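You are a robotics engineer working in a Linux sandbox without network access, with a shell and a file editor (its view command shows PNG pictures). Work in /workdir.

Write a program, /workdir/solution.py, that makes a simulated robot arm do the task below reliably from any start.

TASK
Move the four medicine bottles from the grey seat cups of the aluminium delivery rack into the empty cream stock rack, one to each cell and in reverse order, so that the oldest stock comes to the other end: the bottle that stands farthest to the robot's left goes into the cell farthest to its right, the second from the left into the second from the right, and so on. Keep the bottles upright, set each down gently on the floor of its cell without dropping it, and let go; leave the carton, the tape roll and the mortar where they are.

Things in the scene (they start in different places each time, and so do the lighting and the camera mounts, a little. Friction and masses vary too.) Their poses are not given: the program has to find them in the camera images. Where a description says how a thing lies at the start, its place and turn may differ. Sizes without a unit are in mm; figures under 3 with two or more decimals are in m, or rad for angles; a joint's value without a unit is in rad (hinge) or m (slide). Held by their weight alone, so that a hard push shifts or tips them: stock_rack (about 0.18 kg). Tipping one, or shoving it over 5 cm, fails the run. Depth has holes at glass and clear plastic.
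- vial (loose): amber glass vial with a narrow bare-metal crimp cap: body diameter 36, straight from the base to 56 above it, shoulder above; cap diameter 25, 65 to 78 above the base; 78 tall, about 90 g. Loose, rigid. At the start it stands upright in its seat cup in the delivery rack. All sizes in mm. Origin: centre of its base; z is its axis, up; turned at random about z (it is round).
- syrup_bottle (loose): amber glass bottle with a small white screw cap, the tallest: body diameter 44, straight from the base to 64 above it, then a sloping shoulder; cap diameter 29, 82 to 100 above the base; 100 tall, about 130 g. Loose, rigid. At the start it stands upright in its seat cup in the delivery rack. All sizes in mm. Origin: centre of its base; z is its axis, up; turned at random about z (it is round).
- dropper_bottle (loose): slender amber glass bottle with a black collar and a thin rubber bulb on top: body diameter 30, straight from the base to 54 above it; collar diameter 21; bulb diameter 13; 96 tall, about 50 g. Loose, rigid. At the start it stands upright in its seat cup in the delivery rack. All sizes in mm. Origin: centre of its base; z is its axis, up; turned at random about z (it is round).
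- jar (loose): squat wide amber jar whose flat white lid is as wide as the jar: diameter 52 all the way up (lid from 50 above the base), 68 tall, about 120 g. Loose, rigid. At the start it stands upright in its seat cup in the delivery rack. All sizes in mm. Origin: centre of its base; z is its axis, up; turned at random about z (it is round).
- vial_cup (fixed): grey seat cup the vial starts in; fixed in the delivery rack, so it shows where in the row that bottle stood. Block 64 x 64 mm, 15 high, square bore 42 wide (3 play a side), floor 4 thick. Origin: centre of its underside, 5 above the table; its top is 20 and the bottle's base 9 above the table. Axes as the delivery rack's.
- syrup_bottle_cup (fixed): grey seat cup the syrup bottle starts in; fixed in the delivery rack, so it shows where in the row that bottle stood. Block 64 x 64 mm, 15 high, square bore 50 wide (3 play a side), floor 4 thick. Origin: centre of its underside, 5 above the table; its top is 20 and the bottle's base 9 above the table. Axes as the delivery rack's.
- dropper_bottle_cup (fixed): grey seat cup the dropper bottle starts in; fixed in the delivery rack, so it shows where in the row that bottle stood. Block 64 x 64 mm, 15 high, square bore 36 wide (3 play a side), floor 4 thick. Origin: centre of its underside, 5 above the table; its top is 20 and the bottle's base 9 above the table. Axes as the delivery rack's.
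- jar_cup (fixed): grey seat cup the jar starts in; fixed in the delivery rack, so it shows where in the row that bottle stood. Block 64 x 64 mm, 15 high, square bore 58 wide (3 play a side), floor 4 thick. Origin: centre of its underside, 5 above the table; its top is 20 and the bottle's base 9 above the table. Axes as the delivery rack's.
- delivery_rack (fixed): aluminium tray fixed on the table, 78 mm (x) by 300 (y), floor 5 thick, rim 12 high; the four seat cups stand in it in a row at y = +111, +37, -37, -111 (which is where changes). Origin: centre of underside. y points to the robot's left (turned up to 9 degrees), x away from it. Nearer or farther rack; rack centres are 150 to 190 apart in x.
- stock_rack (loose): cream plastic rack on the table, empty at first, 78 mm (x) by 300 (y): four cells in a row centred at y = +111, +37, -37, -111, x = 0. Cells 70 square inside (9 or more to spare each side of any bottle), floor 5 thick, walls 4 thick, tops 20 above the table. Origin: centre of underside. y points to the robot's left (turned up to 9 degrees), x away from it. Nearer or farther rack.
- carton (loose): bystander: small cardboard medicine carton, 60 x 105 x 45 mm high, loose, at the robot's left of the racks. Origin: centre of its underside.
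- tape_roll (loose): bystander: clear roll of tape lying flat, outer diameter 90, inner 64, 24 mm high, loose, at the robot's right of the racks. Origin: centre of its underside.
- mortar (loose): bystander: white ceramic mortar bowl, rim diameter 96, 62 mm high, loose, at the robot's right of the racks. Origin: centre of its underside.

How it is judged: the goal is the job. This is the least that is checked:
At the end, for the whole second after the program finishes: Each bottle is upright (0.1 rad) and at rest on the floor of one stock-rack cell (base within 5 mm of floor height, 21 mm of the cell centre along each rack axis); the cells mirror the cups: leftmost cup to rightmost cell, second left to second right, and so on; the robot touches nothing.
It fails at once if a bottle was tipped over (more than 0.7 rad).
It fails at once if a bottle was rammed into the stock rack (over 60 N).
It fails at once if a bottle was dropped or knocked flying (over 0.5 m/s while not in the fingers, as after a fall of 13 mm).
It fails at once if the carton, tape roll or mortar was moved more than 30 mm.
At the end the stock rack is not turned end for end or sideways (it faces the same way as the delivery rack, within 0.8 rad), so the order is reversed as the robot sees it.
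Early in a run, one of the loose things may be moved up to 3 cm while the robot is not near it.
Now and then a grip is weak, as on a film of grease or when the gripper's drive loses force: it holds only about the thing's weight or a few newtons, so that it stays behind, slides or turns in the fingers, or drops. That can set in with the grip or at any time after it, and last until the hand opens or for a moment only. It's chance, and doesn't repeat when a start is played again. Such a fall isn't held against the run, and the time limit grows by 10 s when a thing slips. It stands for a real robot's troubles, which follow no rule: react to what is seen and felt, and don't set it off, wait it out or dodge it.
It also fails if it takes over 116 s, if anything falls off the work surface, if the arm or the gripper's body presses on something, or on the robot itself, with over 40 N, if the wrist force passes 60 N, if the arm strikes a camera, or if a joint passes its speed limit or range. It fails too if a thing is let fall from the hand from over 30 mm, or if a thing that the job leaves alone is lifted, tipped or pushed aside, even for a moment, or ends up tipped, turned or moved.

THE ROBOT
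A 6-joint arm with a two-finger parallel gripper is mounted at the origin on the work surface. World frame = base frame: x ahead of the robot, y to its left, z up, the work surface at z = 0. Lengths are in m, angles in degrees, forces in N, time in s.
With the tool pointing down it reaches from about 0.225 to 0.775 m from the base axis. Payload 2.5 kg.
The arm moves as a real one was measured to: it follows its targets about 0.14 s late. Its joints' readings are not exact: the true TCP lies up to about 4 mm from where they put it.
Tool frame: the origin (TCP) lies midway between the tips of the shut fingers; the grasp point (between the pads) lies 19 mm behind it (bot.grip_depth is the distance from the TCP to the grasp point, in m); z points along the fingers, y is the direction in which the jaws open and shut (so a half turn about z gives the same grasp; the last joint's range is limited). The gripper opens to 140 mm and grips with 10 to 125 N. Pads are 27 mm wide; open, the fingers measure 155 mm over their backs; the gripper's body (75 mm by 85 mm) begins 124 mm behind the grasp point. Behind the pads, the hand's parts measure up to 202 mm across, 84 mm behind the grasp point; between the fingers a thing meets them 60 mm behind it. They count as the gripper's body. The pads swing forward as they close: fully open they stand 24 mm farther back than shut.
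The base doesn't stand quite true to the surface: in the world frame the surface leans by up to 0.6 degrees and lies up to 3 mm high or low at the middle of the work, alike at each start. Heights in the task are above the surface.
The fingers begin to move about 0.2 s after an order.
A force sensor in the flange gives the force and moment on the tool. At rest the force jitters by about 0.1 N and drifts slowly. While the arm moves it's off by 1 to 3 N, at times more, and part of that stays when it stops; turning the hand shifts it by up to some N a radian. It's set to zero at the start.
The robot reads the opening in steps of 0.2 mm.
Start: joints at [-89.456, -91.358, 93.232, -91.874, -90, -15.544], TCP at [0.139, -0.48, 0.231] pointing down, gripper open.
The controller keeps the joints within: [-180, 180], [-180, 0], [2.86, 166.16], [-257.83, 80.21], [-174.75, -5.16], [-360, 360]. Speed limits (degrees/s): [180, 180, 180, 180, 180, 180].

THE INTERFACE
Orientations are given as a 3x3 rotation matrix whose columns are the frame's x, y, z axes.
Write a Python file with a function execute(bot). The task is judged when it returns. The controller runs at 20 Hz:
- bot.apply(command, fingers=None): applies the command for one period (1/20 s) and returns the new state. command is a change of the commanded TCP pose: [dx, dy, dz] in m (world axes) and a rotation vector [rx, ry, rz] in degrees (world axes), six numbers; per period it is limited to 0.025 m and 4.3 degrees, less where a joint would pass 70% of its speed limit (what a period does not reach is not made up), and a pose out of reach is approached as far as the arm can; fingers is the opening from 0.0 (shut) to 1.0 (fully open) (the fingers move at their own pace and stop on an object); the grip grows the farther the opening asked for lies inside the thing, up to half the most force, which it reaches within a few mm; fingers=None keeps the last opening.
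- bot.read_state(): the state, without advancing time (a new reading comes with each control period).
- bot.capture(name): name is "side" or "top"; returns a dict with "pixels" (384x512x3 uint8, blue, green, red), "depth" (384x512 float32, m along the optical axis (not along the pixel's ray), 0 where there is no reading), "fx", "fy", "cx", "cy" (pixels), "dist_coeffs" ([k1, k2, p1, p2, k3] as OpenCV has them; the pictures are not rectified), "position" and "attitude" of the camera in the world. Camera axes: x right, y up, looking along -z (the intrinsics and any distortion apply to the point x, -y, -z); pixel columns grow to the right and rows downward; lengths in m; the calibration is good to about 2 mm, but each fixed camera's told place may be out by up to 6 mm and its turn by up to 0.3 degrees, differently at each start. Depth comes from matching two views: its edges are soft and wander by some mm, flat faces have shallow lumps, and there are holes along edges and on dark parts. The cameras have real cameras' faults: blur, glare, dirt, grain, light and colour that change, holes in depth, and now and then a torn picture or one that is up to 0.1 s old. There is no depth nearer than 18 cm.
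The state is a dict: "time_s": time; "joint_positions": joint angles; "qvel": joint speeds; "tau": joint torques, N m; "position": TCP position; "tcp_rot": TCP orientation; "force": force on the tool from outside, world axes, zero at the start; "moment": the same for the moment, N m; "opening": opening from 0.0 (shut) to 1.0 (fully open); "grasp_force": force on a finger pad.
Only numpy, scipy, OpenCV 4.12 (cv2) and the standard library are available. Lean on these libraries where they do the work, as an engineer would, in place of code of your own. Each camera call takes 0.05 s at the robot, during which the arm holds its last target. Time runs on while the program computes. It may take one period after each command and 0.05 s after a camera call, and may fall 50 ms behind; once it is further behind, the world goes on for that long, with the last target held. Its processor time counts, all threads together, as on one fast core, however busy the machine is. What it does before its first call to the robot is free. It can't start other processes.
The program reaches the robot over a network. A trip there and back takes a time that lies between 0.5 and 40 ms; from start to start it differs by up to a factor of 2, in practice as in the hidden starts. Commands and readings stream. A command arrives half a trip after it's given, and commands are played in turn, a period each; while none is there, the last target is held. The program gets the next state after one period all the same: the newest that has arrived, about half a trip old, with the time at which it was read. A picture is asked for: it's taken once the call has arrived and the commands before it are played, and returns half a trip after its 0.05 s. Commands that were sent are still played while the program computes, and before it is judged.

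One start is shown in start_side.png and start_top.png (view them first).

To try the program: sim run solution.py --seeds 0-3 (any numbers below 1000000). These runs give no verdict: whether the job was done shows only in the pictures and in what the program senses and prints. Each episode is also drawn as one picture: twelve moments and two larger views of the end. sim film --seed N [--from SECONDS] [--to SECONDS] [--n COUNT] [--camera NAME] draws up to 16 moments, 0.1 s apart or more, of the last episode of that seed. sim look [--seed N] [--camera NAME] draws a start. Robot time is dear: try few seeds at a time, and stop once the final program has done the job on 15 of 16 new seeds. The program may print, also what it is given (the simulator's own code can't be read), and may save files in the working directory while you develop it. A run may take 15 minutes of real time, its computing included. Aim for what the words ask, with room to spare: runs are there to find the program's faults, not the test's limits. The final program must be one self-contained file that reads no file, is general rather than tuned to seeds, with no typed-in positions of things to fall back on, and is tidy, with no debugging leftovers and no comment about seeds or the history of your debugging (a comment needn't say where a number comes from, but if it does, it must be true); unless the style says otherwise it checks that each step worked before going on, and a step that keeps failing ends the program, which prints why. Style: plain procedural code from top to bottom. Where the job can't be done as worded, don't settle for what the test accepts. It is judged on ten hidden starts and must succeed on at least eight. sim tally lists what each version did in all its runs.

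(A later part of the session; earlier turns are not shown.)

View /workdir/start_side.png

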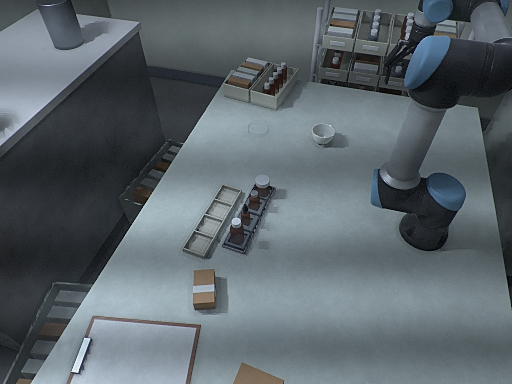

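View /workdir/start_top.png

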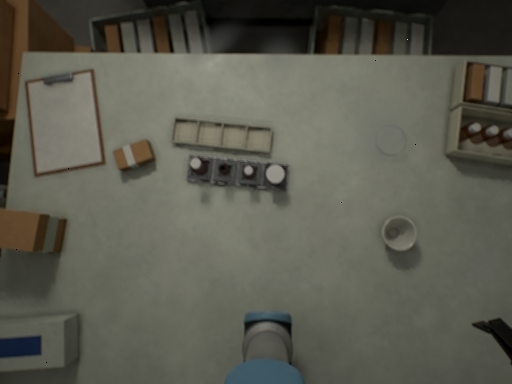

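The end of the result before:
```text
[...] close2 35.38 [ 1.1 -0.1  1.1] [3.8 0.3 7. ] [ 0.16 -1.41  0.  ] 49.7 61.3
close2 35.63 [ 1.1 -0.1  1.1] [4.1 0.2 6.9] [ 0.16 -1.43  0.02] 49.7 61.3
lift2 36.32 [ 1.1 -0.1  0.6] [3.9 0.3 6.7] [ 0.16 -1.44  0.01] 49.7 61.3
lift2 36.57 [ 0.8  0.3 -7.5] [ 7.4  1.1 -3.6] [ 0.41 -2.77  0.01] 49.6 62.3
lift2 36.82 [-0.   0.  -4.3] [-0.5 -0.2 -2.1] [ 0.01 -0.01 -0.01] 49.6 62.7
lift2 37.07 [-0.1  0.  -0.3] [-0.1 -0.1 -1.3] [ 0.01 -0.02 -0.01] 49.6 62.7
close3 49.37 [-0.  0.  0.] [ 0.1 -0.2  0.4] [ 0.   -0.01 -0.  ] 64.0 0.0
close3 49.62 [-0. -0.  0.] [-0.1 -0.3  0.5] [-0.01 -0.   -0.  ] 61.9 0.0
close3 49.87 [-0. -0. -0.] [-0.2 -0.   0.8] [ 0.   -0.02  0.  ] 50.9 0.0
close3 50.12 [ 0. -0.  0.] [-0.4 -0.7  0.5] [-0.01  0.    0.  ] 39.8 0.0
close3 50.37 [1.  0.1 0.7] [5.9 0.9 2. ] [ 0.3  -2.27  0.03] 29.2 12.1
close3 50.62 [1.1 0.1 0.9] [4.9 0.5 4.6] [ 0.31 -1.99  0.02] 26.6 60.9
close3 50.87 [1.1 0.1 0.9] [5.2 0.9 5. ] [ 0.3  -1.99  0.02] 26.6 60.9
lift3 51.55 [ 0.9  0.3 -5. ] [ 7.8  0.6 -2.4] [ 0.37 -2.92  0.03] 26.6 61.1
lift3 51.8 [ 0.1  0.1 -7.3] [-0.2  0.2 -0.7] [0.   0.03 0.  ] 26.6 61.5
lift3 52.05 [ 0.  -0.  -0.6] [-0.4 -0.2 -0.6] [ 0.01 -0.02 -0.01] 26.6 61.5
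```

```bash
cd /workdir; rm data/trial.pkl; cat > solution.py <<'E'
"""Move four bottles from the delivery rack into the stock rack, in reverse order.

Each round parks the arm, surveys the scene and moves the leftmost bottle not yet in its cell.
Bottles are found by fitting their outlines to the depth pictures, in which glass shows as holes;
the stock rack by the bright tops of its walls. A bottle is carried just above the racks, watched
by the side camera and lowered by feel. One that slips is set down and gripped anew.

Places are in metres with z above the table top; a bottle's place is the centre of its base, and
a rack's pose is (x, y, yaw).
"""
import cv2
import numpy as np
from scipy import ndimage
from scipy.optimize import least_squares, linear_sum_assignment, minimize
from scipy.spatial import cKDTree
from scipy.spatial.transform import Rotation

# Each bottle as convex solids of revolution, (height, radius) in mm, the glass first.
SHAPES = {
    "vial": [[(0, 18), (56, 18), (61, 15), (65, 10)], [(65, 12.5), (78, 12.5)]],
    "syrup bottle": [[(0, 22), (64, 22), (73, 18), (82, 12)], [(82, 14.5), (100, 14.5)]],
    "dropper bottle": [[(0, 15), (54, 15), (62, 9)], [(62, 10.5), (75, 10.5)], [(75, 6.5), (96, 6.5)]],
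    "jar": [[(0, 26), (50, 26)], [(50, 26), (68, 26)]],
}
RADIUS = {name: parts[0][0][1] / 1000 for name, parts in SHAPES.items()}
HEIGHT = {name: parts[-1][-1][0] / 1000 for name, parts in SHAPES.items()}
# Height of the fingertips above a gripped bottle's base.
GRIP_HEIGHT = {"vial": 0.030, "syrup bottle": 0.036, "dropper bottle": 0.029, "jar": 0.038}

RACK_HALF = np.array([0.039, 0.150])
CELL_HALF = 0.035
CELL_Y = [0.111, 0.037, -0.037, -0.111]
CUP_FLOOR, CELL_FLOOR, WALL_TOP = 0.009, 0.005, 0.020
# Points along the middle of the stock rack's wall tops: the long walls, then the cross walls.
WALLS = [np.array([(x, y) for x in (-0.037, 0.037) for y in np.linspace(-0.148, 0.148, 100)]),
         np.array([(x, y) for y in np.linspace(-0.148, 0.148, 5) for x in np.linspace(-0.037, 0.037, 26)])]

AREA = np.array([[0.25, -0.42], [0.83, 0.42]])      # corners of the part of the table that is searched
MIDDLE = np.append(AREA.mean(0), 0.0)
GRID = 0.002                                        # cell size of the maps of that area
PARK = np.array([0.28, -0.38, 0.20])                # the arm hides the racks from neither camera here
HOVER = 0.135                                       # fingertip height that clears every bottle
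CARRY_LOW, CARRY_HIGH = 0.031, 0.125                # a carried base clears the racks, or the bottles too

PERIOD = 0.05
STROKE = 0.140
LEVER = 0.36                                        # from the force sensor to the pads
FIRM_GRIP = 35.0                                    # N; a sound grip gives about 60
MAX_TRIES = 5
UP = np.array([0.0, 0.0, 1.0])
TOOL_DOWN = np.array([[0.0, -1.0, 0.0], [-1.0, 0.0, 0.0], [0.0, 0.0, -1.0]])    # jaws along x
CIRCLE = np.array([[np.cos(a), np.sin(a), 0.0] for a in np.linspace(0, 2 * np.pi, 20, endpoint=False)])


# ---------------------------------------------------------------- geometry

def turn(yaw):
    return Rotation.from_euler("z", yaw).as_matrix()


def from_rack(rack, points):
    return np.asarray(points) @ turn(rack[2])[:2, :2].T + rack[:2]


def to_rack(rack, points):
    return (points[..., :2] - rack[:2]) @ turn(rack[2])[:2, :2]


def rack_distance(rack, points):
    return np.linalg.norm(np.maximum(abs(to_rack(rack, points)) - RACK_HALF, 0), axis=-1)


def floor_under(scene, place):
    for rack, floor in (("delivery", CUP_FLOOR), ("stock", CELL_FLOOR)):
        if rack_distance(scene[rack], place) == 0:
            return floor
    return 0.0


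def cell_of(scene, name):
    return np.append(from_rack(scene["stock"], [0, scene["cell_y"][name]]), CELL_FLOOR)


def is_stocked(scene, name):
    place = scene["bottles"][name]
    off_centre = abs(to_rack(scene["stock"], place) - [0, scene["cell_y"][name]]).max()
    return off_centre < CELL_HALF - RADIUS[name] + 0.004 and place[2] == CELL_FLOOR


def in_area(points):
    return ((points[..., :2] > AREA[0]) & (points[..., :2] < AREA[1])).all(-1)


# ---------------------------------------------------------------- cameras

def make_camera(bot, name):
    shot = bot.capture(name)
    matrix = np.array([[shot["fx"], 0, shot["cx"]], [0, shot["fy"], shot["cy"]], [0, 0, 1]])
    rows, cols = np.indices(shot["depth"].shape, dtype=np.float32)
    flat = cv2.undistortPoints(np.dstack([cols, rows]).reshape(-1, 1, 2), matrix, shot["dist_coeffs"])
    return {"name": name, "matrix": matrix, "distortion": np.array(shot["dist_coeffs"]),
            "rays": np.dstack([flat.reshape(*rows.shape, 2), np.ones_like(rows)]),
            "position": np.array(shot["position"]), "axes": shot["attitude"] * [1, -1, -1]}


def project(camera, points):
    local = (points.reshape(-1, 3) - camera["position"]) @ camera["axes"]
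    return cv2.projectPoints(local, np.zeros(3), np.zeros(3), camera["matrix"], camera["distortion"])[0][:, 0]


def look(bot, camera, frames):
    """Merge several pictures. Glass is a hole in all of them; other holes come and go."""
    shots = [bot.capture(camera["name"]) for _ in range(frames)]
    depths = np.sort([shot["depth"] for shot in shots], axis=0)
    readings = (depths > 0).sum(0)
    depth = np.take_along_axis(depths, (frames - 1 - readings // 2)[None], 0)[0]
    points = camera["rays"] * depth[..., None] @ camera["axes"].T + camera["position"]
    points[readings == 0] = 0
    grey = np.sort([cv2.cvtColor(shot["pixels"], cv2.COLOR_BGR2GRAY) for shot in shots], axis=0)[frames // 2]
    return {"camera": camera, "hole": readings == 0, "points": points,
            "brightness": np.log(grey.astype(np.float32) + 10)}


def level(camera, view):
    """Shift and tilt the camera's pose so that the table lies at z = 0; return the table's plane."""
    points = view["points"][::3, ::3]
    points = points[in_area(points) & (abs(points[..., 2]) < 0.03)] - MIDDLE
    terms = np.c_[points[:, :2], np.ones(len(points))]
    plane = least_squares(lambda p: terms @ p - points[:, 2], np.zeros(3), loss="cauchy", f_scale=0.002).x
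    tilt = Rotation.from_rotvec([-plane[1], plane[0], 0]).as_matrix()
    camera["position"] = tilt @ (camera["position"] - MIDDLE - plane[2] * UP) + MIDDLE
    camera["axes"] = tilt @ camera["axes"]
    return plane


# ---------------------------------------------------------------- finding the bottles

def outlines(camera, name, place, hidden):
    """The outline in the picture of each part of a bottle, less its lowest `hidden` metres."""
    hulls = []
    for part in SHAPES[name]:
        rings = np.vstack([CIRCLE * radius / 1000 + UP * max(height / 1000, hidden) for height, radius in part])
        hulls.append(cv2.convexHull(project(camera, rings + place).astype(np.float32))[:, 0])
    return hulls


def coverage(hull, pixels):
    """1 inside a convex outline and 0 outside, with a soft edge."""
    edges = np.roll(hull, -1, 0) - hull
    normals = edges[:, ::-1] * [1, -1] / (np.linalg.norm(edges, axis=1, keepdims=True) + 1e-9)
    outside = (normals @ pixels.T - (normals * hull).sum(1)[:, None]).max(0)
    return np.clip(0.5 - outside / 2.0, 0, 1)


def paint(camera, pixels, name, place, hidden):
    """Two layers: how much of each pixel shows the bottle's glass, and how much its cap."""
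    glass, *caps = [coverage(hull, pixels) for hull in outlines(camera, name, place, hidden)]
    cap = np.max(caps, axis=0)
    return np.array([glass * (1 - cap), cap])


def hidden_foot(place):
    """How much of a bottle's foot a seat cup hides."""
    return 0.008 if place[2] == CUP_FLOOR else 0.0


def make_misfit(view, name, place, bottles, cap_weight):
    """A function of a bottle's place: how its picture would differ from the one seen around `place`."""
    camera = view["camera"]
    corners = np.vstack(outlines(camera, name, place, 0)).astype(int)
    low = np.maximum(corners.min(0) - 7, 0)
    high = np.minimum(corners.max(0) + 9, view["hole"].shape[::-1])
    rows, cols = np.mgrid[low[1]:high[1], low[0]:high[0]].reshape(2, -1)
    pixels = np.c_[cols, rows].astype(np.float32)
    raised = view["points"][rows, cols, 2] > place[2] + 0.6 * HEIGHT[name]
    seen = np.array([view["hole"][rows, cols], raised], float)
    weights = np.array([[1], [cap_weight]])
    weights = weights / np.sqrt((seen * weights ** 2).sum() + 1)

    front, back = np.zeros_like(seen), np.zeros_like(seen)
    for other, other_place in bottles.items():
        if other != name and np.linalg.norm(other_place - place) < 0.17:
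            ranges = np.linalg.norm(np.array([other_place, place])[:, :2] - camera["position"][:2], axis=1)
            layer = front if ranges[0] < ranges[1] else back
            layer += paint(camera, pixels, other, other_place, hidden_foot(other_place)) * (1 - layer.sum(0))

    def misfit(trial):
        own = paint(camera, pixels, name, trial, hidden_foot(place))
        return ((front + (1 - front.sum(0)) * (own + (1 - own.sum(0)) * back) - seen) * weights).ravel()

    return misfit


def fit_bottle(views, name, place, bottles, directions=np.eye(3)[:2], cap_weight=0.4):
    """Slide a bottle along the directions until it fits the views; return its place and the misfit."""
    misfits = [make_misfit(view, name, place, bottles, cap_weight) for view in views]

    def residuals(millimetres):
        return np.concatenate([misfit(place + millimetres @ directions / 1000) for misfit in misfits])

    def slopes(millimetres):
        here = residuals(millimetres)
        return np.transpose([(residuals(millimetres + 0.3 * unit) - here) / 0.3 for unit in np.eye(len(directions))])

    fit = least_squares(residuals, np.zeros(len(directions)), slopes, x_scale=4.0, ftol=2e-3, max_nfev=12)
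    return place + fit.x @ directions / 1000, 2 * fit.cost / len(views)


def bottle_candidates(top):
    """Rough (x, y) of the things as high as a bottle, and of patches of glass with no cap in sight."""
    points, camera = top["points"], top["camera"]
    high = ndimage.binary_opening(points[..., 2] > 0.052, np.ones((2, 2)))
    labels, _ = ndimage.label(high)
    found = []
    for label, box in enumerate(ndimage.find_objects(labels), 1):
        blob = points[box][labels[box] == label]
        peak = np.percentile(blob[:, 2], 85)
        if 6 < len(blob) < 450 and peak < 0.135:
            found.append(blob[blob[:, 2] > peak - 0.012].mean(0))
    labels, _ = ndimage.label(top["hole"], np.ones((3, 3)))
    for label, box in enumerate(ndimage.find_objects(labels), 1):
        rays = camera["rays"][box][labels[box] == label]
        if 40 < len(rays) < 400:
            ray = camera["axes"] @ rays.mean(0)
            centre = camera["position"] + ray * (0.05 - camera["position"][2]) / ray[2]
            if all(np.linalg.norm((centre - other)[:2]) > 0.035 for other in found):
                found.append(centre)
    return [centre[:2] for centre in found if in_area(centre)]


def find_bottles(top):
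    """The places of the bottles that stand upright in the top view, by name."""
    fits = [[fit_bottle([top], name, np.append(centre, CUP_FLOOR), {}) for name in SHAPES]
            for centre in bottle_candidates(top)]
    misfits = np.array([[misfit for _, misfit in row] for row in fits]).reshape(-1, len(SHAPES))
    return {list(SHAPES)[kind]: fits[blob][kind][0]
            for blob, kind in zip(*linear_sum_assignment(np.minimum(misfits, 1.0))) if misfits[blob, kind] < 0.6}


# ---------------------------------------------------------------- finding the stock rack

def map_pixels(camera, height):
    """For each cell of a map of the area (rows along x), the pixel that shows it at this height."""
    coarse = np.mgrid[AREA[0, 0]:AREA[1, 0] + 0.005:0.01, AREA[0, 1]:AREA[1, 1] + 0.005:0.01]
    shape = coarse.shape[1:]
    pixels = project(camera, np.dstack([*coarse, np.full(shape, height)])).reshape(*shape, 2)
    zoom = [((count - 1) * 0.01 / GRID + 1) / count for count in shape]
    return np.dstack([ndimage.zoom(pixels[..., i], zoom, order=1) for i in (0, 1)]).astype(np.float32)


def match_pattern(layers, pattern, yaws, allowed):
    """Slide and turn a pattern of (points, weights) per map layer; return the best allowed pose."""
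    half = np.array([45, 90])
    best_score, best_pose = -np.inf, None
    for yaw in yaws:
        template = np.zeros((*(2 * half + 1), len(pattern)), np.float32)
        for layer, (points, weights) in enumerate(pattern):
            cells = np.round(from_rack(np.array([0, 0, yaw]), points) / GRID).astype(int) + half
            np.add.at(template[..., layer], tuple(cells.T), weights)
        scores = cv2.matchTemplate(layers, template, cv2.TM_CCORR)
        centres = AREA[0] + GRID * (np.dstack(np.indices(scores.shape)) + half)
        scores[~allowed(centres)] = -np.inf
        if scores.max() > best_score:
            best_score, best_pose = scores.max(), np.append(centres.reshape(-1, 2)[scores.argmax()], yaw)
    return best_pose


def rough_stock_rack(views, delivery):
    """A low slab of the rack's size in the height map, clear of the delivery rack."""
    heights = np.mean([cv2.remap(view["points"][..., 2].astype(np.float32), view["camera"]["map"], None,
                                 cv2.INTER_LINEAR) for view in views], axis=0)
    heights = np.where(heights > 0.025, 0, heights.clip(-0.005, 0.010)).astype(np.float32)
    points = np.mgrid[-0.054:0.055:0.004, -0.166:0.167:0.004].reshape(2, -1).T
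    inside = (abs(points) < RACK_HALF).all(1)
    return match_pattern(heights, [(points, inside - inside.mean())], np.radians(np.arange(-15, 16, 5)),
                         lambda centres: abs(to_rack(delivery, centres)[..., 0]) > 2 * RACK_HALF[0])


def fit_stock_rack(side, guess):
    """The rack's pose within 35 mm of the guess, from the bright lines of its wall tops, and a 0..1 score."""
    pixels = side["camera"]["map"]
    brightness = cv2.remap(side["brightness"], pixels, None, cv2.INTER_CUBIC)
    covered = cv2.dilate((side["hole"] | (side["points"][..., 2] > 0.04)).astype(np.uint8), np.ones((5, 5)))
    visible = 1.0 - cv2.remap(covered, pixels, None, cv2.INTER_NEAREST, borderValue=1)
    ridges = [np.tanh(-ndimage.gaussian_filter(brightness, 1.0, order=order, truncate=6) / 0.04) * visible
              for order in ((2, 0), (0, 2))]

    def along_walls(maps, pose):
        return sum(ndimage.map_coordinates(layer, ((from_rack(pose, wall) - AREA[0]) / GRID).T, order=1).mean()
                   for layer, wall in zip(maps, WALLS))

    pose = match_pattern(np.dstack(ridges).astype(np.float32), [(wall, 1 / len(wall)) for wall in WALLS],
                         guess[2] + np.radians(np.arange(-12, 12.1, 1.5)),
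                         lambda centres: np.linalg.norm(centres - guess[:2], axis=-1) < 0.035)
    simplex = pose + np.vstack([np.zeros(3), np.diag([0.002, 0.002, 0.015])])
    fit = minimize(lambda trial: -along_walls(ridges, trial), pose, method="Nelder-Mead",
                   options={"initial_simplex": simplex, "xatol": 3e-4, "fatol": 1e-3})
    return fit.x, -fit.fun / max(along_walls([visible, visible], fit.x), 0.5)


def track_stock_rack(scene, side):
    """Bring the stock rack's pose up to date; say whether it was seen clearly."""
    pose, score = fit_stock_rack(side, scene["stock"])
    if score > 0.4:
        scene["stock"] = pose
    return score > 0.4


# ---------------------------------------------------------------- surveying

def study_scene(bot):
    """Level the cameras, make them agree, and read the bottles' order; return the scene and table plane."""
    cameras = [make_camera(bot, name) for name in ("top", "side")]
    plane = np.mean([level(camera, look(bot, camera, 2)) for camera in cameras], axis=0)
    for _ in range(MAX_TRIES):
        top, side = [look(bot, camera, 5) for camera in cameras]
        from_top = find_bottles(top)
        if len(from_top) == len(SHAPES):
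            break
    else:
        raise RuntimeError(f"of the four bottles only these were found: {sorted(from_top)}")

    from_side = dict(from_top)
    for name in list(SHAPES) * 3:
        from_side[name], _ = fit_bottle([side], name, from_side[name], from_side)
    gap = np.median([from_side[name] - from_top[name] for name in SHAPES], axis=0)
    for view, shift in ((top, gap / 2), (side, -gap / 2)):
        view["points"] += shift
        view["camera"]["position"] += shift
        view["camera"]["map"] = map_pixels(view["camera"], WALL_TOP)

    order = sorted(SHAPES, key=lambda name: -from_top[name][1])
    row = np.array([(from_top[name] + from_side[name])[:2] / 2 for name in order])
    along, centre = np.polyfit(CELL_Y, row, 1)
    delivery = np.append(centre, np.arctan2(-along[0], along[1]))
    return {"top": cameras[0], "side": cameras[1], "delivery": delivery,
            "stock": rough_stock_rack([top, side], delivery),
            "cell_y": dict(zip(order, reversed(CELL_Y))), "aim": np.zeros(3)}, plane


def survey(bot, scene):
    """With the arm parked, find the stock rack, every bottle and whatever else stands tall."""
    for _ in range(3):
        top, side = look(bot, scene["top"], 5), look(bot, scene["side"], 5)
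        if not track_stock_rack(scene, side):
            trouble = "the stock rack cannot be made out"
            scene["stock"] = rough_stock_rack([top, side], scene["delivery"])
            continue
        bottles = find_bottles(top)
        if len(bottles) == len(SHAPES):
            break
        trouble = f"not found standing upright: {', '.join(sorted(set(SHAPES) - set(bottles)))}"
    else:
        raise RuntimeError(trouble)

    for place in bottles.values():
        place[2] = floor_under(scene, place)
    for name, place in bottles.items():
        rough, _ = fit_bottle([top, side], name, place, bottles, np.eye(3))
        if rough[2] > max(place[2] + 0.007, WALL_TOP - 0.006):
            place[2] = WALL_TOP
        bottles[name], _ = fit_bottle([top, side], name, place, bottles)
    scene["bottles"] = bottles

    tall = top["points"][in_area(top["points"]) & (abs(top["points"][..., 2] - 0.065) < 0.03)]
    apart = cKDTree([place[:2] for place in bottles.values()]).query(tall[:, :2])[0] > 0.05
    scene["clutter"] = tall[apart, :2]


# ---------------------------------------------------------------- planning

def obstacles(scene, name):
    """Points on everything a low hand could hit while it handles this bottle."""
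    rims = [(place + CIRCLE * RADIUS[other])[:, :2] for other, place in scene["bottles"].items() if other != name]
    return cKDTree(np.vstack(rims + [scene["clutter"]]))


def clearance(tree, points, name, yaw, spread=0.0):
    """The least gap between the obstacles and a bottle with the fingers about it, at any of the points."""
    finger = turn(yaw)[:2, 0] * (RADIUS[name] + spread + 0.003)
    return min(tree.query(points)[0].min() - RADIUS[name],
               tree.query(np.vstack([points + finger, points - finger]))[0].min() - 0.016)


def choose_yaw(scene, name):
    """Jaws across the row, unless a turn gives the open fingers room they need."""
    tree = obstacles(scene, name)
    ends = np.array([scene["bottles"][name], cell_of(scene, name)])[:, :2]
    yaws = scene["delivery"][2] + np.radians([0, 15, -15, 30, -30, 45, -45])
    return max(yaws, key=lambda yaw: min(clearance(tree, ends, name, yaw, 0.017), 0.008))


def trace(corners):
    """Points about 5 mm apart along a line through the corners."""
    return np.vstack([np.linspace(a, b, int(np.linalg.norm(b - a) / 0.005) + 2) for a, b in zip(corners, corners[1:])])


def over_table(scene, name, points):
    gaps = np.minimum(rack_distance(scene["delivery"], points), rack_distance(scene["stock"], points))
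    return gaps > RADIUS[name] + 0.006


def plan_route(scene, name, yaw):
    """Corners from the bottle to its cell and the height to carry at: low and over bare table if it can be."""
    tree = obstacles(scene, name)
    start, goal = scene["bottles"][name][:2], cell_of(scene, name)[:2]
    across = turn((scene["delivery"][2] + scene["stock"][2]) / 2)[:2, 0]
    across = across * (across @ (goal - start))
    best_cost, best = np.inf, ([start, goal], CARRY_HIGH)
    for out in range(9):
        for back in range(9 - out):
            corners = [start, start + across * out / 8, goal - across * back / 8, goal]
            corners = [corner for corner, wanted in zip(corners, (True, out, back, True)) if wanted]
            points = trace(corners)
            gap = clearance(tree, points, name, yaw)
            cost = len(points) + 2 * (~over_table(scene, name, points)).sum() - 3000 * min(gap, 0.022)
            if gap > 0.008 and cost < best_cost:
                best_cost, best = cost, (corners, CARRY_LOW)
    return best


# ---------------------------------------------------------------- moving the arm

def table_offset(arm, point):
    return UP * (arm["plane"] @ np.append((point - MIDDLE)[:2], 1))


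def tcp(arm):
    position = arm["state"]["position"]
    return position - table_offset(arm, position)


def step(arm, target=None, rotation=None, gap=None):
    """One control period towards a target pose, with the fingers asked to stand `gap` apart."""
    target = arm["target"] if target is None else target
    rotation = arm["rotation"] if rotation is None else rotation
    shift = target + table_offset(arm, target) - arm["target"] - table_offset(arm, arm["target"])
    spin = Rotation.from_matrix(rotation @ arm["rotation"].T).as_rotvec(degrees=True)
    arm["state"] = arm["bot"].apply(np.r_[shift, spin], None if gap is None else gap / STROKE)
    arm["target"], arm["rotation"] = target, rotation


def wait(arm, seconds):
    for _ in range(round(seconds / PERIOD)):
        step(arm)


def move(arm, goal, speed, ramp=0.4, yaw=None, gap=None, alarm=None):
    """Move in a straight line; stop and return False as soon as `alarm()` is true."""
    start, rotation = arm["target"], arm["rotation"]
    spin = np.zeros(3) if yaw is None else Rotation.from_matrix(turn(yaw) @ TOOL_DOWN @ rotation.T).as_rotvec()
    cruise = max(np.linalg.norm(goal - start) / speed, np.linalg.norm(spin) / 0.9, 0.2)
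    pace = np.convolve(np.ones(int(np.ceil(cruise / PERIOD))), np.hanning(round(ramp / PERIOD) + 2)[1:-1])
    for share in np.cumsum(pace) / pace.sum():
        step(arm, start + (goal - start) * share, Rotation.from_rotvec(spin * share).as_matrix() @ rotation, gap)
        if alarm and alarm():
            halt(arm)
            return False
    return True


def halt(arm):
    """Take back the part of the commanded motion that the lagging arm has not made yet."""
    lead = tcp(arm) - arm["target"]
    step(arm, arm["target"] + lead * min(1, 0.02 / (np.linalg.norm(lead) + 1e-9)))
    wait(arm, 0.2)


def settle(arm):
    """Wait for the free arm to reach its target, and make up any motion the controller left out."""
    for _ in range(3):
        wait(arm, 0.25)
        goal, error = arm["target"], arm["target"] - tcp(arm)
        if np.linalg.norm(error) < 0.002:
            return
        if abs(arm["state"]["qvel"]).max() < 1.0:
            arm["target"] = tcp(arm)
            move(arm, goal, 0.1)
    raise RuntimeError(f"the arm does not reach {np.round(goal, 3)}")


def bump_alarm(arm, force, moment):
    """An alarm for a change in the wrist's force or moment from what they are now."""
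    rest = arm["state"]
    return lambda: (np.linalg.norm(arm["state"]["force"] - rest["force"]) > force
                    or np.linalg.norm(arm["state"]["moment"] - rest["moment"]) > moment)


def withdraw(arm):
    """Rise clear of the bottles, then park."""
    move(arm, np.append(arm["target"][:2], max(arm["target"][2], HOVER)), 0.2, ramp=0.25)
    move(arm, PARK, 0.45)
    wait(arm, 0.1)


# ---------------------------------------------------------------- handling a bottle

def finger_gap(arm):
    return arm["state"]["opening"] * STROKE


def close_fingers(arm, name, jaw):
    """Close slowly, giving way along the jaws so that the bottle is not forced against its cup."""
    rest = arm["state"]["moment"]
    gaps = np.arange(finger_gap(arm), 2 * RADIUS[name] - 0.008, -0.002)
    calm = 0
    for tick in range(len(gaps) + 24):
        push = np.cross(UP, arm["state"]["moment"] - rest) @ jaw / LEVER
        give = np.clip(0.0003 * push, -0.0007, 0.0007) if abs(push) > 0.4 else 0.0
        step(arm, arm["target"] + jaw * give, gap=gaps[tick] if tick < len(gaps) else 2 * RADIUS[name] - 0.008)
        calm = calm + 1 if abs(push) < 1.0 and arm["state"]["grasp_force"] > FIRM_GRIP else 0
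        if calm >= 4:
            return


def open_fingers(arm, name):
    for gap in np.linspace(2 * RADIUS[name] - 0.004, 2 * RADIUS[name] + 0.026, 9):
        step(arm, gap=gap)
    wait(arm, 0.25)
    if finger_gap(arm) < 2 * RADIUS[name] + 0.01:
        wait(arm, 1.0)
    if finger_gap(arm) < 2 * RADIUS[name] + 0.01:
        raise RuntimeError(f"the fingers do not let go of the {name}")


def pick(arm, scene, name, yaw):
    """Grip a bottle and return what is known of the hold, or None with the fingers open."""
    place, jaw = scene["bottles"][name], turn(yaw)[:, 0]
    grip = place + scene["aim"] + UP * GRIP_HEIGHT[name]
    move(arm, np.append(grip[:2], HOVER), 0.45, yaw=yaw, gap=2 * RADIUS[name] + 0.036)
    settle(arm)
    seen, _ = fit_bottle([look(arm["bot"], scene["side"], 3)], name, place, scene["bottles"], cap_weight=0)
    if np.linalg.norm(seen - place) > 0.008:
        print(f"{name}: no longer where it was seen")
        return None
    if not move(arm, grip, 0.12, ramp=0.3, alarm=bump_alarm(arm, 8.0, 0.6)):
        print(f"{name}: the fingers met something on the way down")
        return None
    wait(arm, 0.15)
    close_fingers(arm, name, jaw)
    force, width = arm["state"]["grasp_force"], finger_gap(arm)
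    if force < FIRM_GRIP or abs(width - 2 * RADIUS[name] + 0.002) > 0.004:
        print(f"{name}: poor grip ({force:.0f} N, {width * 1000:.0f} mm)")
        open_fingers(arm, name)
        return None
    # The offset leads from the TCP to the bottle's base as the cameras place it.
    offset = place - grip
    offset[2] = place[2] - tcp(arm)[2]
    return {"name": name, "jaw": jaw, "offset": offset, "width": width, "slipped": False}


def held_place(arm, hold):
    return tcp(arm) + hold["offset"]


def grip_changed(arm, hold):
    return arm["state"]["grasp_force"] < FIRM_GRIP or abs(finger_gap(arm) - hold["width"]) > 0.0015


def fingers_empty(arm, hold):
    return arm["state"]["grasp_force"] < 1.0 and finger_gap(arm) < hold["width"] - 0.003


def inspect_hold(arm, scene, hold):
    """See where the bottle sits between the jaws and whether it has slid; return the view."""
    side = look(arm["bot"], scene["side"], 3)
    step(arm)
    expected = held_place(arm, hold)
    fits = []
    for sag in (0.0, 0.012, 0.024):
        fits.append(fit_bottle([side], hold["name"], expected - UP * sag, scene["bottles"],
                               np.array([hold["jaw"], UP]), cap_weight=0))
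        if abs(fits[0][0] - expected)[2] < 0.004:
            break
    shift = min(fits, key=lambda fit: fit[1])[0] - expected
    hold["offset"][:2] += shift[:2]
    if abs(shift[2]) > 0.005:
        hold["offset"][2] += shift[2]
        hold["slipped"] = True
    hold["slipped"] |= grip_changed(arm, hold)
    return side


def carry(arm, hold, place, speed=0.12):
    """Move the bottle to a place; stop and return False at a bump or a change in the grip."""
    bump = bump_alarm(arm, 8.0, 0.35)
    done = move(arm, place - hold["offset"], speed, ramp=0.5, alarm=lambda: bump() or grip_changed(arm, hold))
    wait(arm, 0.2)
    return done


def lower(arm, hold, floor):
    """Lower the bottle, slowly at the height of the wall tops and of the floor; say if it touched."""
    rest = arm["state"]["force"][2]
    while not fingers_empty(arm, hold):
        height = arm["target"][2] + hold["offset"][2]
        if height < floor - 0.007:
            break
        speed = np.clip(4 * (height - floor - 0.002), 0.004, 0.08)
        if height > WALL_TOP - 0.004:
            speed = min(speed, max(4 * (height - WALL_TOP - 0.003), 0.010))
        step(arm, arm["target"] - UP * speed * PERIOD)
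        if arm["state"]["force"][2] - rest > 3.0:
            step(arm, np.append(arm["target"][:2], tcp(arm)[2] + 0.0001))
            wait(arm, 0.1)
            return True
    return False


def set_down(arm, scene, hold, spot):
    """Lower the bottle from above a spot, and let go only once it stands on the floor there."""
    name, floor = hold["name"], floor_under(scene, spot)
    along_pads = np.cross(UP, hold["jaw"])
    for nudge in (0.0, 0.0, 0.006, -0.006):
        if hold.pop("snagged", False):
            move(arm, np.append(arm["target"][:2], CARRY_LOW - hold["offset"][2]), 0.05)
            move(arm, np.append(spot[:2], CARRY_LOW) + along_pads * nudge - hold["offset"], 0.05)
            wait(arm, 0.2)
        touched = lower(arm, hold, floor)
        if fingers_empty(arm, hold) or (touched and held_place(arm, hold)[2] < floor + 0.005):
            break
        inspect_hold(arm, scene, hold)
        height = held_place(arm, hold)[2] - floor
        if height < 0.007 and (touched or hold["slipped"]):
            break
        hold["snagged"] = touched
        print(f"{name}: not on the floor yet ({height * 1000:.0f} mm above it)")
    else:
        raise RuntimeError(f"the {name} cannot be set down")
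    open_fingers(arm, name)


def abandon_carry(arm, scene, hold, corners):
    """Stand a slipping bottle on the nearest safe spot of its route, so that it can be gripped anew."""
    name, spot = hold["name"], held_place(arm, hold)
    print(f"{name}: slipped or bumped, setting it down")
    if spot[2] > WALL_TOP - 0.004 and not fingers_empty(arm, hold):
        points = trace(corners)
        safe = np.vstack([corners[0], cell_of(scene, name)[:2], points[over_table(scene, name, points)]])
        nearest = safe[np.linalg.norm(safe - spot[:2], axis=1).argmin()]
        if np.linalg.norm(nearest - spot[:2]) > 0.005:
            spot = np.append(nearest, max(spot[2], WALL_TOP + 0.006))
            move(arm, spot - hold["offset"], 0.08, alarm=lambda: fingers_empty(arm, hold))
            wait(arm, 0.2)
    set_down(arm, scene, hold, spot)


def transfer(arm, scene, name):
    """One try at moving a bottle to its cell. It ends with the fingers open."""
    yaw = choose_yaw(scene, name)
    hold = pick(arm, scene, name, yaw)
    if hold is None:
        return
    place = scene["bottles"][name]

    lifted = max(CARRY_LOW, place[2] + 0.015)
    move(arm, arm["target"] + UP * (lifted - place[2]), 0.05, ramp=0.3)
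    wait(arm, 0.25)
    track_stock_rack(scene, inspect_hold(arm, scene, hold))
    corners, height = plan_route(scene, name, yaw)
    if hold["slipped"]:
        return abandon_carry(arm, scene, hold, corners)
    # A held bottle lies midway between the jaws, which shows how far the cameras and the arm disagree.
    scene["aim"] = -hold["offset"] * [1, 1, 0]

    for corner in corners[0 if height > lifted else 1:-1]:
        arrived = carry(arm, hold, np.append(corner, height))
        track_stock_rack(scene, inspect_hold(arm, scene, hold))
        if hold["slipped"] or not arrived:
            return abandon_carry(arm, scene, hold, corners)

    for _ in range(MAX_TRIES):
        arrived = carry(arm, hold, np.append(cell_of(scene, name)[:2], height))
        track_stock_rack(scene, inspect_hold(arm, scene, hold))
        if hold["slipped"] or not arrived:
            break
        if np.linalg.norm((cell_of(scene, name) - held_place(arm, hold))[:2]) < 0.002:
            return set_down(arm, scene, hold, cell_of(scene, name))
    abandon_carry(arm, scene, hold, corners)


# ---------------------------------------------------------------- the job

def restock(bot):
    scene, plane = study_scene(bot)
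    state = bot.read_state()
    arm = {"bot": bot, "state": state, "plane": plane, "rotation": state["tcp_rot"]}
    arm["target"] = tcp(arm)
    tries = dict.fromkeys(SHAPES, 0)
    while True:
        survey(bot, scene)
        waiting = [name for name in scene["cell_y"] if not is_stocked(scene, name)]
        if not waiting:
            return
        name = waiting[0]
        tries[name] += 1
        if tries[name] > MAX_TRIES:
            raise RuntimeError(f"the {name} is not in its cell after {MAX_TRIES} tries")
        transfer(arm, scene, name)
        withdraw(arm)


def execute(bot):
    cv2.setNumThreads(1)
    try:
        restock(bot)
        print("Done: all four bottles stand in their cells, in reverse order.")
    except RuntimeError as trouble:
        print(f"Stopped: {trouble}.")
E
cat > off.py <<'E'
import solution as S, pickle,glob,numpy as np,time
np.set_printoptions(suppress=True,precision=4,linewidth=150)
class Bot:
    def __init__(s,D): s.D=D; s.i=0
    def capture(s,n): s.i+=1; return s.D[n][s.i%len(s.D[n])]
f0=S.fit_stock_rack
def f1(*a):
    r=f0(*a); print('  rack',a[1],r); return r
S.fit_stock_rack=f1
l0=S.linear_sum_assignment
def l1(m): print(m.round(2).tolist()); return l0(m)
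S.linear_sum_assignment=l1
for f in sorted(glob.glob('data/g*.pkl')):
    b=Bot(pickle.load(open(f,'rb'))); t=time.time()
    sc,pl=S.study_scene(b); t1=time.time(); S.survey(b,sc); print(f,t1-t,time.time()-t1,sc['delivery'],len(sc['clutter']))
    for n in sc['cell_y']:
        y=S.choose_yaw(sc,n); c,h=S.plan_route(sc,n,y); print('   ',n,S.to_rack(sc['delivery'],sc['bottles'][n]),sc['bottles'][n][2],round(y-sc['delivery'][2],2),np.round(c,3).tolist(),h)
        sc['bottles'][n]=S.cell_of(sc,n)
LOG,SH=pickle.load(open('data/tr.pk','rb'))
sc,pl=S.study_scene(Bot({'top':SH['0top'],'side':SH['0side']})); S.survey(Bot({'top':SH['0top'],'side':SH['0side']}),sc)
n='syrup bottle'; arm={'plane':pl,'state':SH['grip0']['state']}; off=sc['bottles'][n]-S.tcp(arm)
for k in('grip0','lift0','mid0','over0'):
    arm['state']=SH[k]['state']; v=S.look(Bot(SH[k]),sc['side'],3); e=S.tcp(arm)+off
    for sag in(0,.012,-.012):
        p,c=S.fit_bottle([v],n,e-S.UP*sag,sc['bottles'],np.array([S.turn(sc['delivery'][2])[:,0],S.UP]),0); print(k,(p-e)*1e3,c)
    S.track_stock_rack(sc,v)
E
OMP_NUM_THREADS=1 python3 off.py
```

```text
[[0.73, 1.0, 0.69, 0.13], [0.38, 0.1, 0.53, 0.79], [0.13, 0.46, 0.27, 0.86], [0.29, 0.89, 0.13, 1.0], [0.87, 0.95, 0.87, 0.85]]
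Traceback (most recent call last):
  File "/workdir/off.py", line 15, in <module>
    sc,pl=S.study_scene(b); t1=time.time(); S.survey(b,sc); print(f,t1-t,time.time()-t1,sc['delivery'],len(sc['clutter']))
          ~~~~~~~~~~~~~^^^
  File "/workdir/solution.py", line 337, in study_scene
    "stock": rough_stock_rack([top, side], delivery),
             ~~~~~~~~~~~~~~~~^^^^^^^^^^^^^^^^^^^^^^^
  File "/workdir/solution.py", line 275, in rough_stock_rack
    return match_pattern(heights, [(points, inside - inside.mean())], np.radians(np.arange(-15, 16, 5)),
  File "/workdir/solution.py", line 259, in match_pattern
    np.add.at(template[..., layer], tuple(cells.T), weights)
    ~~~~~~~~~^^^^^^^^^^^^^^^^^^^^^^^^^^^^^^^^^^^^^^^^^^^^^^^
IndexError: index 91 is out of bounds for axis 0 with size 91
```

```bash
cd /workdir; python3 - <<'E'
s=open('solution.py').read()
a=s.index('def match_pattern'); b=s.index('def rough_stock_rack')
s=s[:a]+'''def match_pattern(layers, pattern, yaws, allowed):
    """Slide and turn a pattern of (points, weights) over the map's layers; return the best allowed pose."""
    half = np.array([55, 90])
    centres = AREA[0] + GRID * np.dstack(np.indices(layers.shape[:2]))
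    wanted = allowed(centres)
    rows, cols = ndimage.find_objects(wanted.astype(int))[0]
    padded = np.pad(np.atleast_3d(layers), [(half[0],) * 2, (half[1],) * 2, (0, 0)]).astype(np.float32)
    window = padded[rows.start:rows.stop + 2 * half[0], cols.start:cols.stop + 2 * half[1]]
    best_score, best_pose = -np.inf, None
    for yaw in yaws:
        template = np.zeros((*(2 * half + 1), len(pattern)), np.float32)
        for layer, (points, weights) in enumerate(pattern):
            cells = np.round(from_rack(np.array([0, 0, yaw]), points) / GRID).astype(int) + half
            np.add.at(template[..., layer], tuple(cells.T), weights)
        scores = cv2.matchTemplate(window, template, cv2.TM_CCORR)[wanted[rows, cols]]
        if scores.max() > best_score:
            best_score, best_pose = scores.max(), np.append(centres[wanted][scores.argmax()], yaw)
    return best_pose


'''+s[b:]
s=s.replace("np.dstack(ridges).astype(np.float32)","np.dstack(ridges)").replace("heights.clip(-0.005, 0.010)).astype(np.float32)","heights.clip(-0.005, 0.010))")
open('solution.py','w').write(s)
E
OMP_NUM_THREADS=1 python3 off.py
```

```text
[[0.73, 1.0, 0.69, 0.13], [0.38, 0.1, 0.53, 0.79], [0.13, 0.46, 0.27, 0.86], [0.29, 0.89, 0.13, 1.0], [0.87, 0.95, 0.87, 0.85]]
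  rack [ 0.48    0.004  -0.0873] (array([ 0.4798,  0.0014, -0.1026]), np.float64(0.8815214703174523))
[[0.73, 1.0, 0.7, 0.13], [0.38, 0.11, 0.54, 0.78], [0.12, 0.44, 0.27, 0.85], [0.29, 0.91, 0.12, 1.0], [0.87, 0.95, 0.87, 0.85]]
data/g0_426569.pkl 2.021054267883301 1.9361138343811035 [0.6879 0.0036 0.0159] 445
    vial [-0.0007  0.1125] 0.009 0.0 [[0.685, 0.116], [0.608, 0.12], [0.546, -0.112], [0.468, -0.109]] 0.031
    jar [0.0013 0.0365] 0.009 0.0 [[0.689, 0.04], [0.476, -0.035]] 0.031
    syrup bottle [-0.0002 -0.0381] 0.009 0.0 [[0.688, -0.034], [0.484, 0.038]] 0.031
    dropper bottle [-0.0001 -0.1102] 0.009 0.0 [[0.69, -0.106], [0.612, -0.103], [0.569, 0.108], [0.491, 0.112]] 0.031
[[0.73, 1.0, 0.68, 0.18], [0.32, 0.95, 0.13, 1.0], [0.12, 0.52, 0.25, 1.0], [0.36, 0.09, 0.52, 0.76], [0.87, 0.95, 0.88, 0.87]]
  rack [0.422 0.03  0.   ] (array([ 0.4216,  0.0306, -0.0321]), np.float64(0.8782948142561627))
[[0.29, 0.91, 0.12, 1.0], [0.74, 1.0, 0.68, 0.19], [0.13, 0.49, 0.25, 0.89], [0.37, 0.09, 0.53, 0.76], [1.0, 1.0, 1.0, 1.0], [0.87, 0.95, 0.88, 0.87]]
data/g1_402092.pkl 1.940183162689209 2.303748846054077 [ 0.6842 -0.037   0.1357] 1002
    syrup bottle [0.0001 0.1099] 0.009 0.0 [[0.669, 0.072], [0.418, -0.08]] 0.031
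    vial [-0.0002  0.0371] 0.009 0.0 [[0.679, -0.0], [0.42, -0.006]] 0.031
    jar [-0.0001 -0.0378] 0.009 0.0 [[0.689, -0.074], [0.455, 0.069], [0.423, 0.068]] 0.031
    dropper bottle [-0.     -0.1073] 0.009 0.0 [[0.699, -0.143], [0.634, -0.147], [0.49, 0.145], [0.425, 0.142]] 0.031
[[0.16, 0.82, 0.46, 1.0], [0.62, 1.0, 0.19, 1.0], [0.44, 0.14, 0.61, 1.0], [0.84, 1.0, 1.0, 0.31], [0.87, 0.95, 0.87, 0.86]]
  rack [ 0.616  -0.006   0.0873] (array([ 0.6161, -0.0035,  0.0675]), np.float64(0.837793693949066))
[[0.15, 0.81, 0.46, 1.0], [0.61, 1.0, 0.19, 1.0], [0.45, 0.14, 0.61, 1.0], [0.84, 1.0, 1.0, 0.29], [0.87, 0.95, 0.87, 0.87]]
data/g2_419538.pkl 1.914320945739746 1.8840367794036865 [ 0.4638 -0.0877 -0.1461] 802
    vial [0.0011 0.1127] 0.009 0.0 [[0.481, 0.024], [0.624, -0.114]] 0.031
    dropper bottle [-0.0011  0.0363] 0.009 0.0 [[0.468, -0.052], [0.619, -0.04]] 0.031
    syrup bottle [-0.0005 -0.0374] 0.009 0.0 [[0.458, -0.125], [0.576, 0.035], [0.614, 0.033]] 0.031
    jar [ 0.0005 -0.112 ] 0.009 0.0 [[0.448, -0.199], [0.534, 0.11], [0.609, 0.107]] 0.031
[[0.56, 1.0, 0.21, 1.0], [0.79, 1.0, 0.75, 0.44], [0.15, 0.64, 0.4, 1.0], [0.43, 0.14, 0.56, 0.78], [0.87, 0.95, 0.87, 0.84]]
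  rack [ 0.722  -0.056  -0.1745] (array([ 0.7251, -0.0589, -0.1303]), np.float64(0.8270706631127307))
[[0.59, 1.0, 0.21, 1.0], [0.79, 1.0, 0.73, 0.44], [0.15, 0.63, 0.38, 1.0], [0.42, 0.14, 0.56, 0.77], [0.87, 0.95, 0.87, 0.84]]
data/g3_413537.pkl 1.9754838943481445 1.944441318511963 [ 0.4936 -0.1164 -0.1274] 742
    dropper bottle [-0.0002  0.1103] 0.009 0.0 [[0.507, -0.007], [0.535, -0.011], [0.711, -0.169]] 0.031
    vial [-0.0006  0.0372] 0.009 0.0 [[0.498, -0.079], [0.72, -0.096]] 0.031
    jar [ 0.0015 -0.0377] 0.009 0.0 [[0.49, -0.154], [0.572, -0.165], [0.648, -0.012], [0.73, -0.022]] 0.031
    syrup bottle [-0.001  -0.1101] 0.009 0.0 [[0.479, -0.226], [0.562, -0.236], [0.657, 0.062], [0.74, 0.051]] 0.031
[[0.95, 1.0, 1.0, 0.21], [0.37, 0.91, 0.19, 1.0], [0.38, 0.15, 0.56, 1.0], [0.13, 0.55, 0.3, 0.94], [0.88, 0.98, 0.87, 0.83]]
  rack [ 0.468   0.086  -0.1745] (array([ 0.4683,  0.0824, -0.1354]), np.float64(0.8270003968965838))
[[0.94, 1.0, 1.0, 0.2], [0.38, 0.95, 0.18, 1.0], [0.37, 0.14, 0.54, 0.88], [0.14, 0.54, 0.3, 0.91], [0.88, 0.98, 0.87, 0.83]]
data/g4_412020.pkl 1.9540774822235107 2.087023973464966 [ 0.5813  0.0175 -0.0618] 1061
    dropper bottle [0.0001 0.1095] 0.009 0.0 [[0.588, 0.127], [0.529, 0.133], [0.453, -0.028]] 0.031
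    jar [-0.0002  0.037 ] 0.009 0.0 [[0.583, 0.054], [0.463, 0.046]] 0.031
    syrup bottle [ 0.0012 -0.0382] 0.009 0.0 [[0.58, -0.021], [0.533, 0.113], [0.473, 0.119]] 0.031
    vial [-0.001  -0.1082] 0.009 0.0 [[0.574, -0.09], [0.557, 0.185], [0.483, 0.192]] 0.031
[[0.94, 1.0, 1.0, 0.16], [0.4, 0.14, 0.58, 0.89], [0.5, 1.0, 0.19, 1.0], [0.2, 0.61, 0.34, 1.0], [0.88, 0.94, 0.88, 0.89]]
  rack [ 0.702  -0.07   -0.0873] (array([ 0.7043, -0.0474, -0.098 ]), np.float64(0.7977648055167692))
[[0.95, 1.0, 1.0, 0.18], [0.4, 0.13, 0.57, 0.88], [0.58, 1.0, 0.29, 1.0], [0.14, 0.6, 0.33, 1.0], [0.88, 0.93, 0.87, 0.89]]
data/g5_403158.pkl 2.008869171142578 2.1075737476348877 [ 0.5447 -0.0466 -0.1253] 742
    jar [0.001  0.1082] 0.009 0.0 [[0.559, 0.061], [0.638, 0.052], [0.615, -0.149], [0.693, -0.158]] 0.031
    dropper bottle [-0.0008  0.0376] 0.009 0.0 [[0.549, -0.009], [0.701, -0.084]] 0.031
    syrup bottle [ 0.0004 -0.0371] 0.009 0.0 [[0.54, -0.083], [0.708, -0.011]] 0.031
    vial [-0.0003 -0.1091] 0.009 0.0 [[0.531, -0.155], [0.61, -0.164], [0.636, 0.072], [0.715, 0.063]] 0.031
[[0.3, 0.93, 0.12, 1.0], [0.73, 1.0, 0.68, 0.18], [0.12, 0.49, 0.24, 0.88], [0.36, 0.09, 0.53, 0.76], [0.87, 0.95, 0.88, 0.87]]
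  rack [0.422 0.028 0.   ] (array([ 0.4217,  0.0308, -0.0322]), np.float64(0.8794883654109721))
[[0.3, 0.93, 0.12, 1.0], [0.73, 1.0, 0.68, 0.18], [0.12, 0.49, 0.24, 0.88], [0.36, 0.09, 0.53, 0.76], [0.87, 0.95, 0.88, 0.87]]
grip0 [-2.3008 -0.3121  1.772 ] 0.6468055416349405
grip0 [-2.3766 -0.3224  1.7803] 0.5816164853643724
grip0 [-2.2966 -0.3115  1.7738] 0.6905508578295578
  rack [ 0.4217  0.0308 -0.0322] (array([ 0.4445,  0.0209, -0.0302]), np.float64(0.7392129601684101))
lift0 [-3.3221 -0.4506  2.0462] 0.7389002602795918
lift0 [-3.3189 -0.4502  2.0411] 0.7000758290470119
lift0 [-3.3644 -0.4564  2.1005] 0.7790650106609481
  rack [ 0.4445  0.0209 -0.0302] (array([ 0.4446,  0.0209, -0.0297]), np.float64(0.7542180794450626))
mid0 [-2.2072 -0.2994  0.8991] 0.502632554819229
mid0 [-2.2908 -0.3108  0.9151] 0.4620926453269298
mid0 [-2.2663 -0.3074  0.9156] 0.5558689782382399
  rack [ 0.4446  0.0209 -0.0297] (array([ 0.4445,  0.0209, -0.0311]), np.float64(0.8620204772428754))
over0 [-2.0729 -0.2812  1.4963] 0.49379202716662135
over0 [-2.0721 -0.2811  1.4818] 0.4375471813669274
over0 [-2.1438 -0.2908  1.6751] 0.5334303713158043
  rack [ 0.4445  0.0209 -0.0311] (array([ 0.4446,  0.0205, -0.0307]), np.float64(0.8472204298828347))
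```

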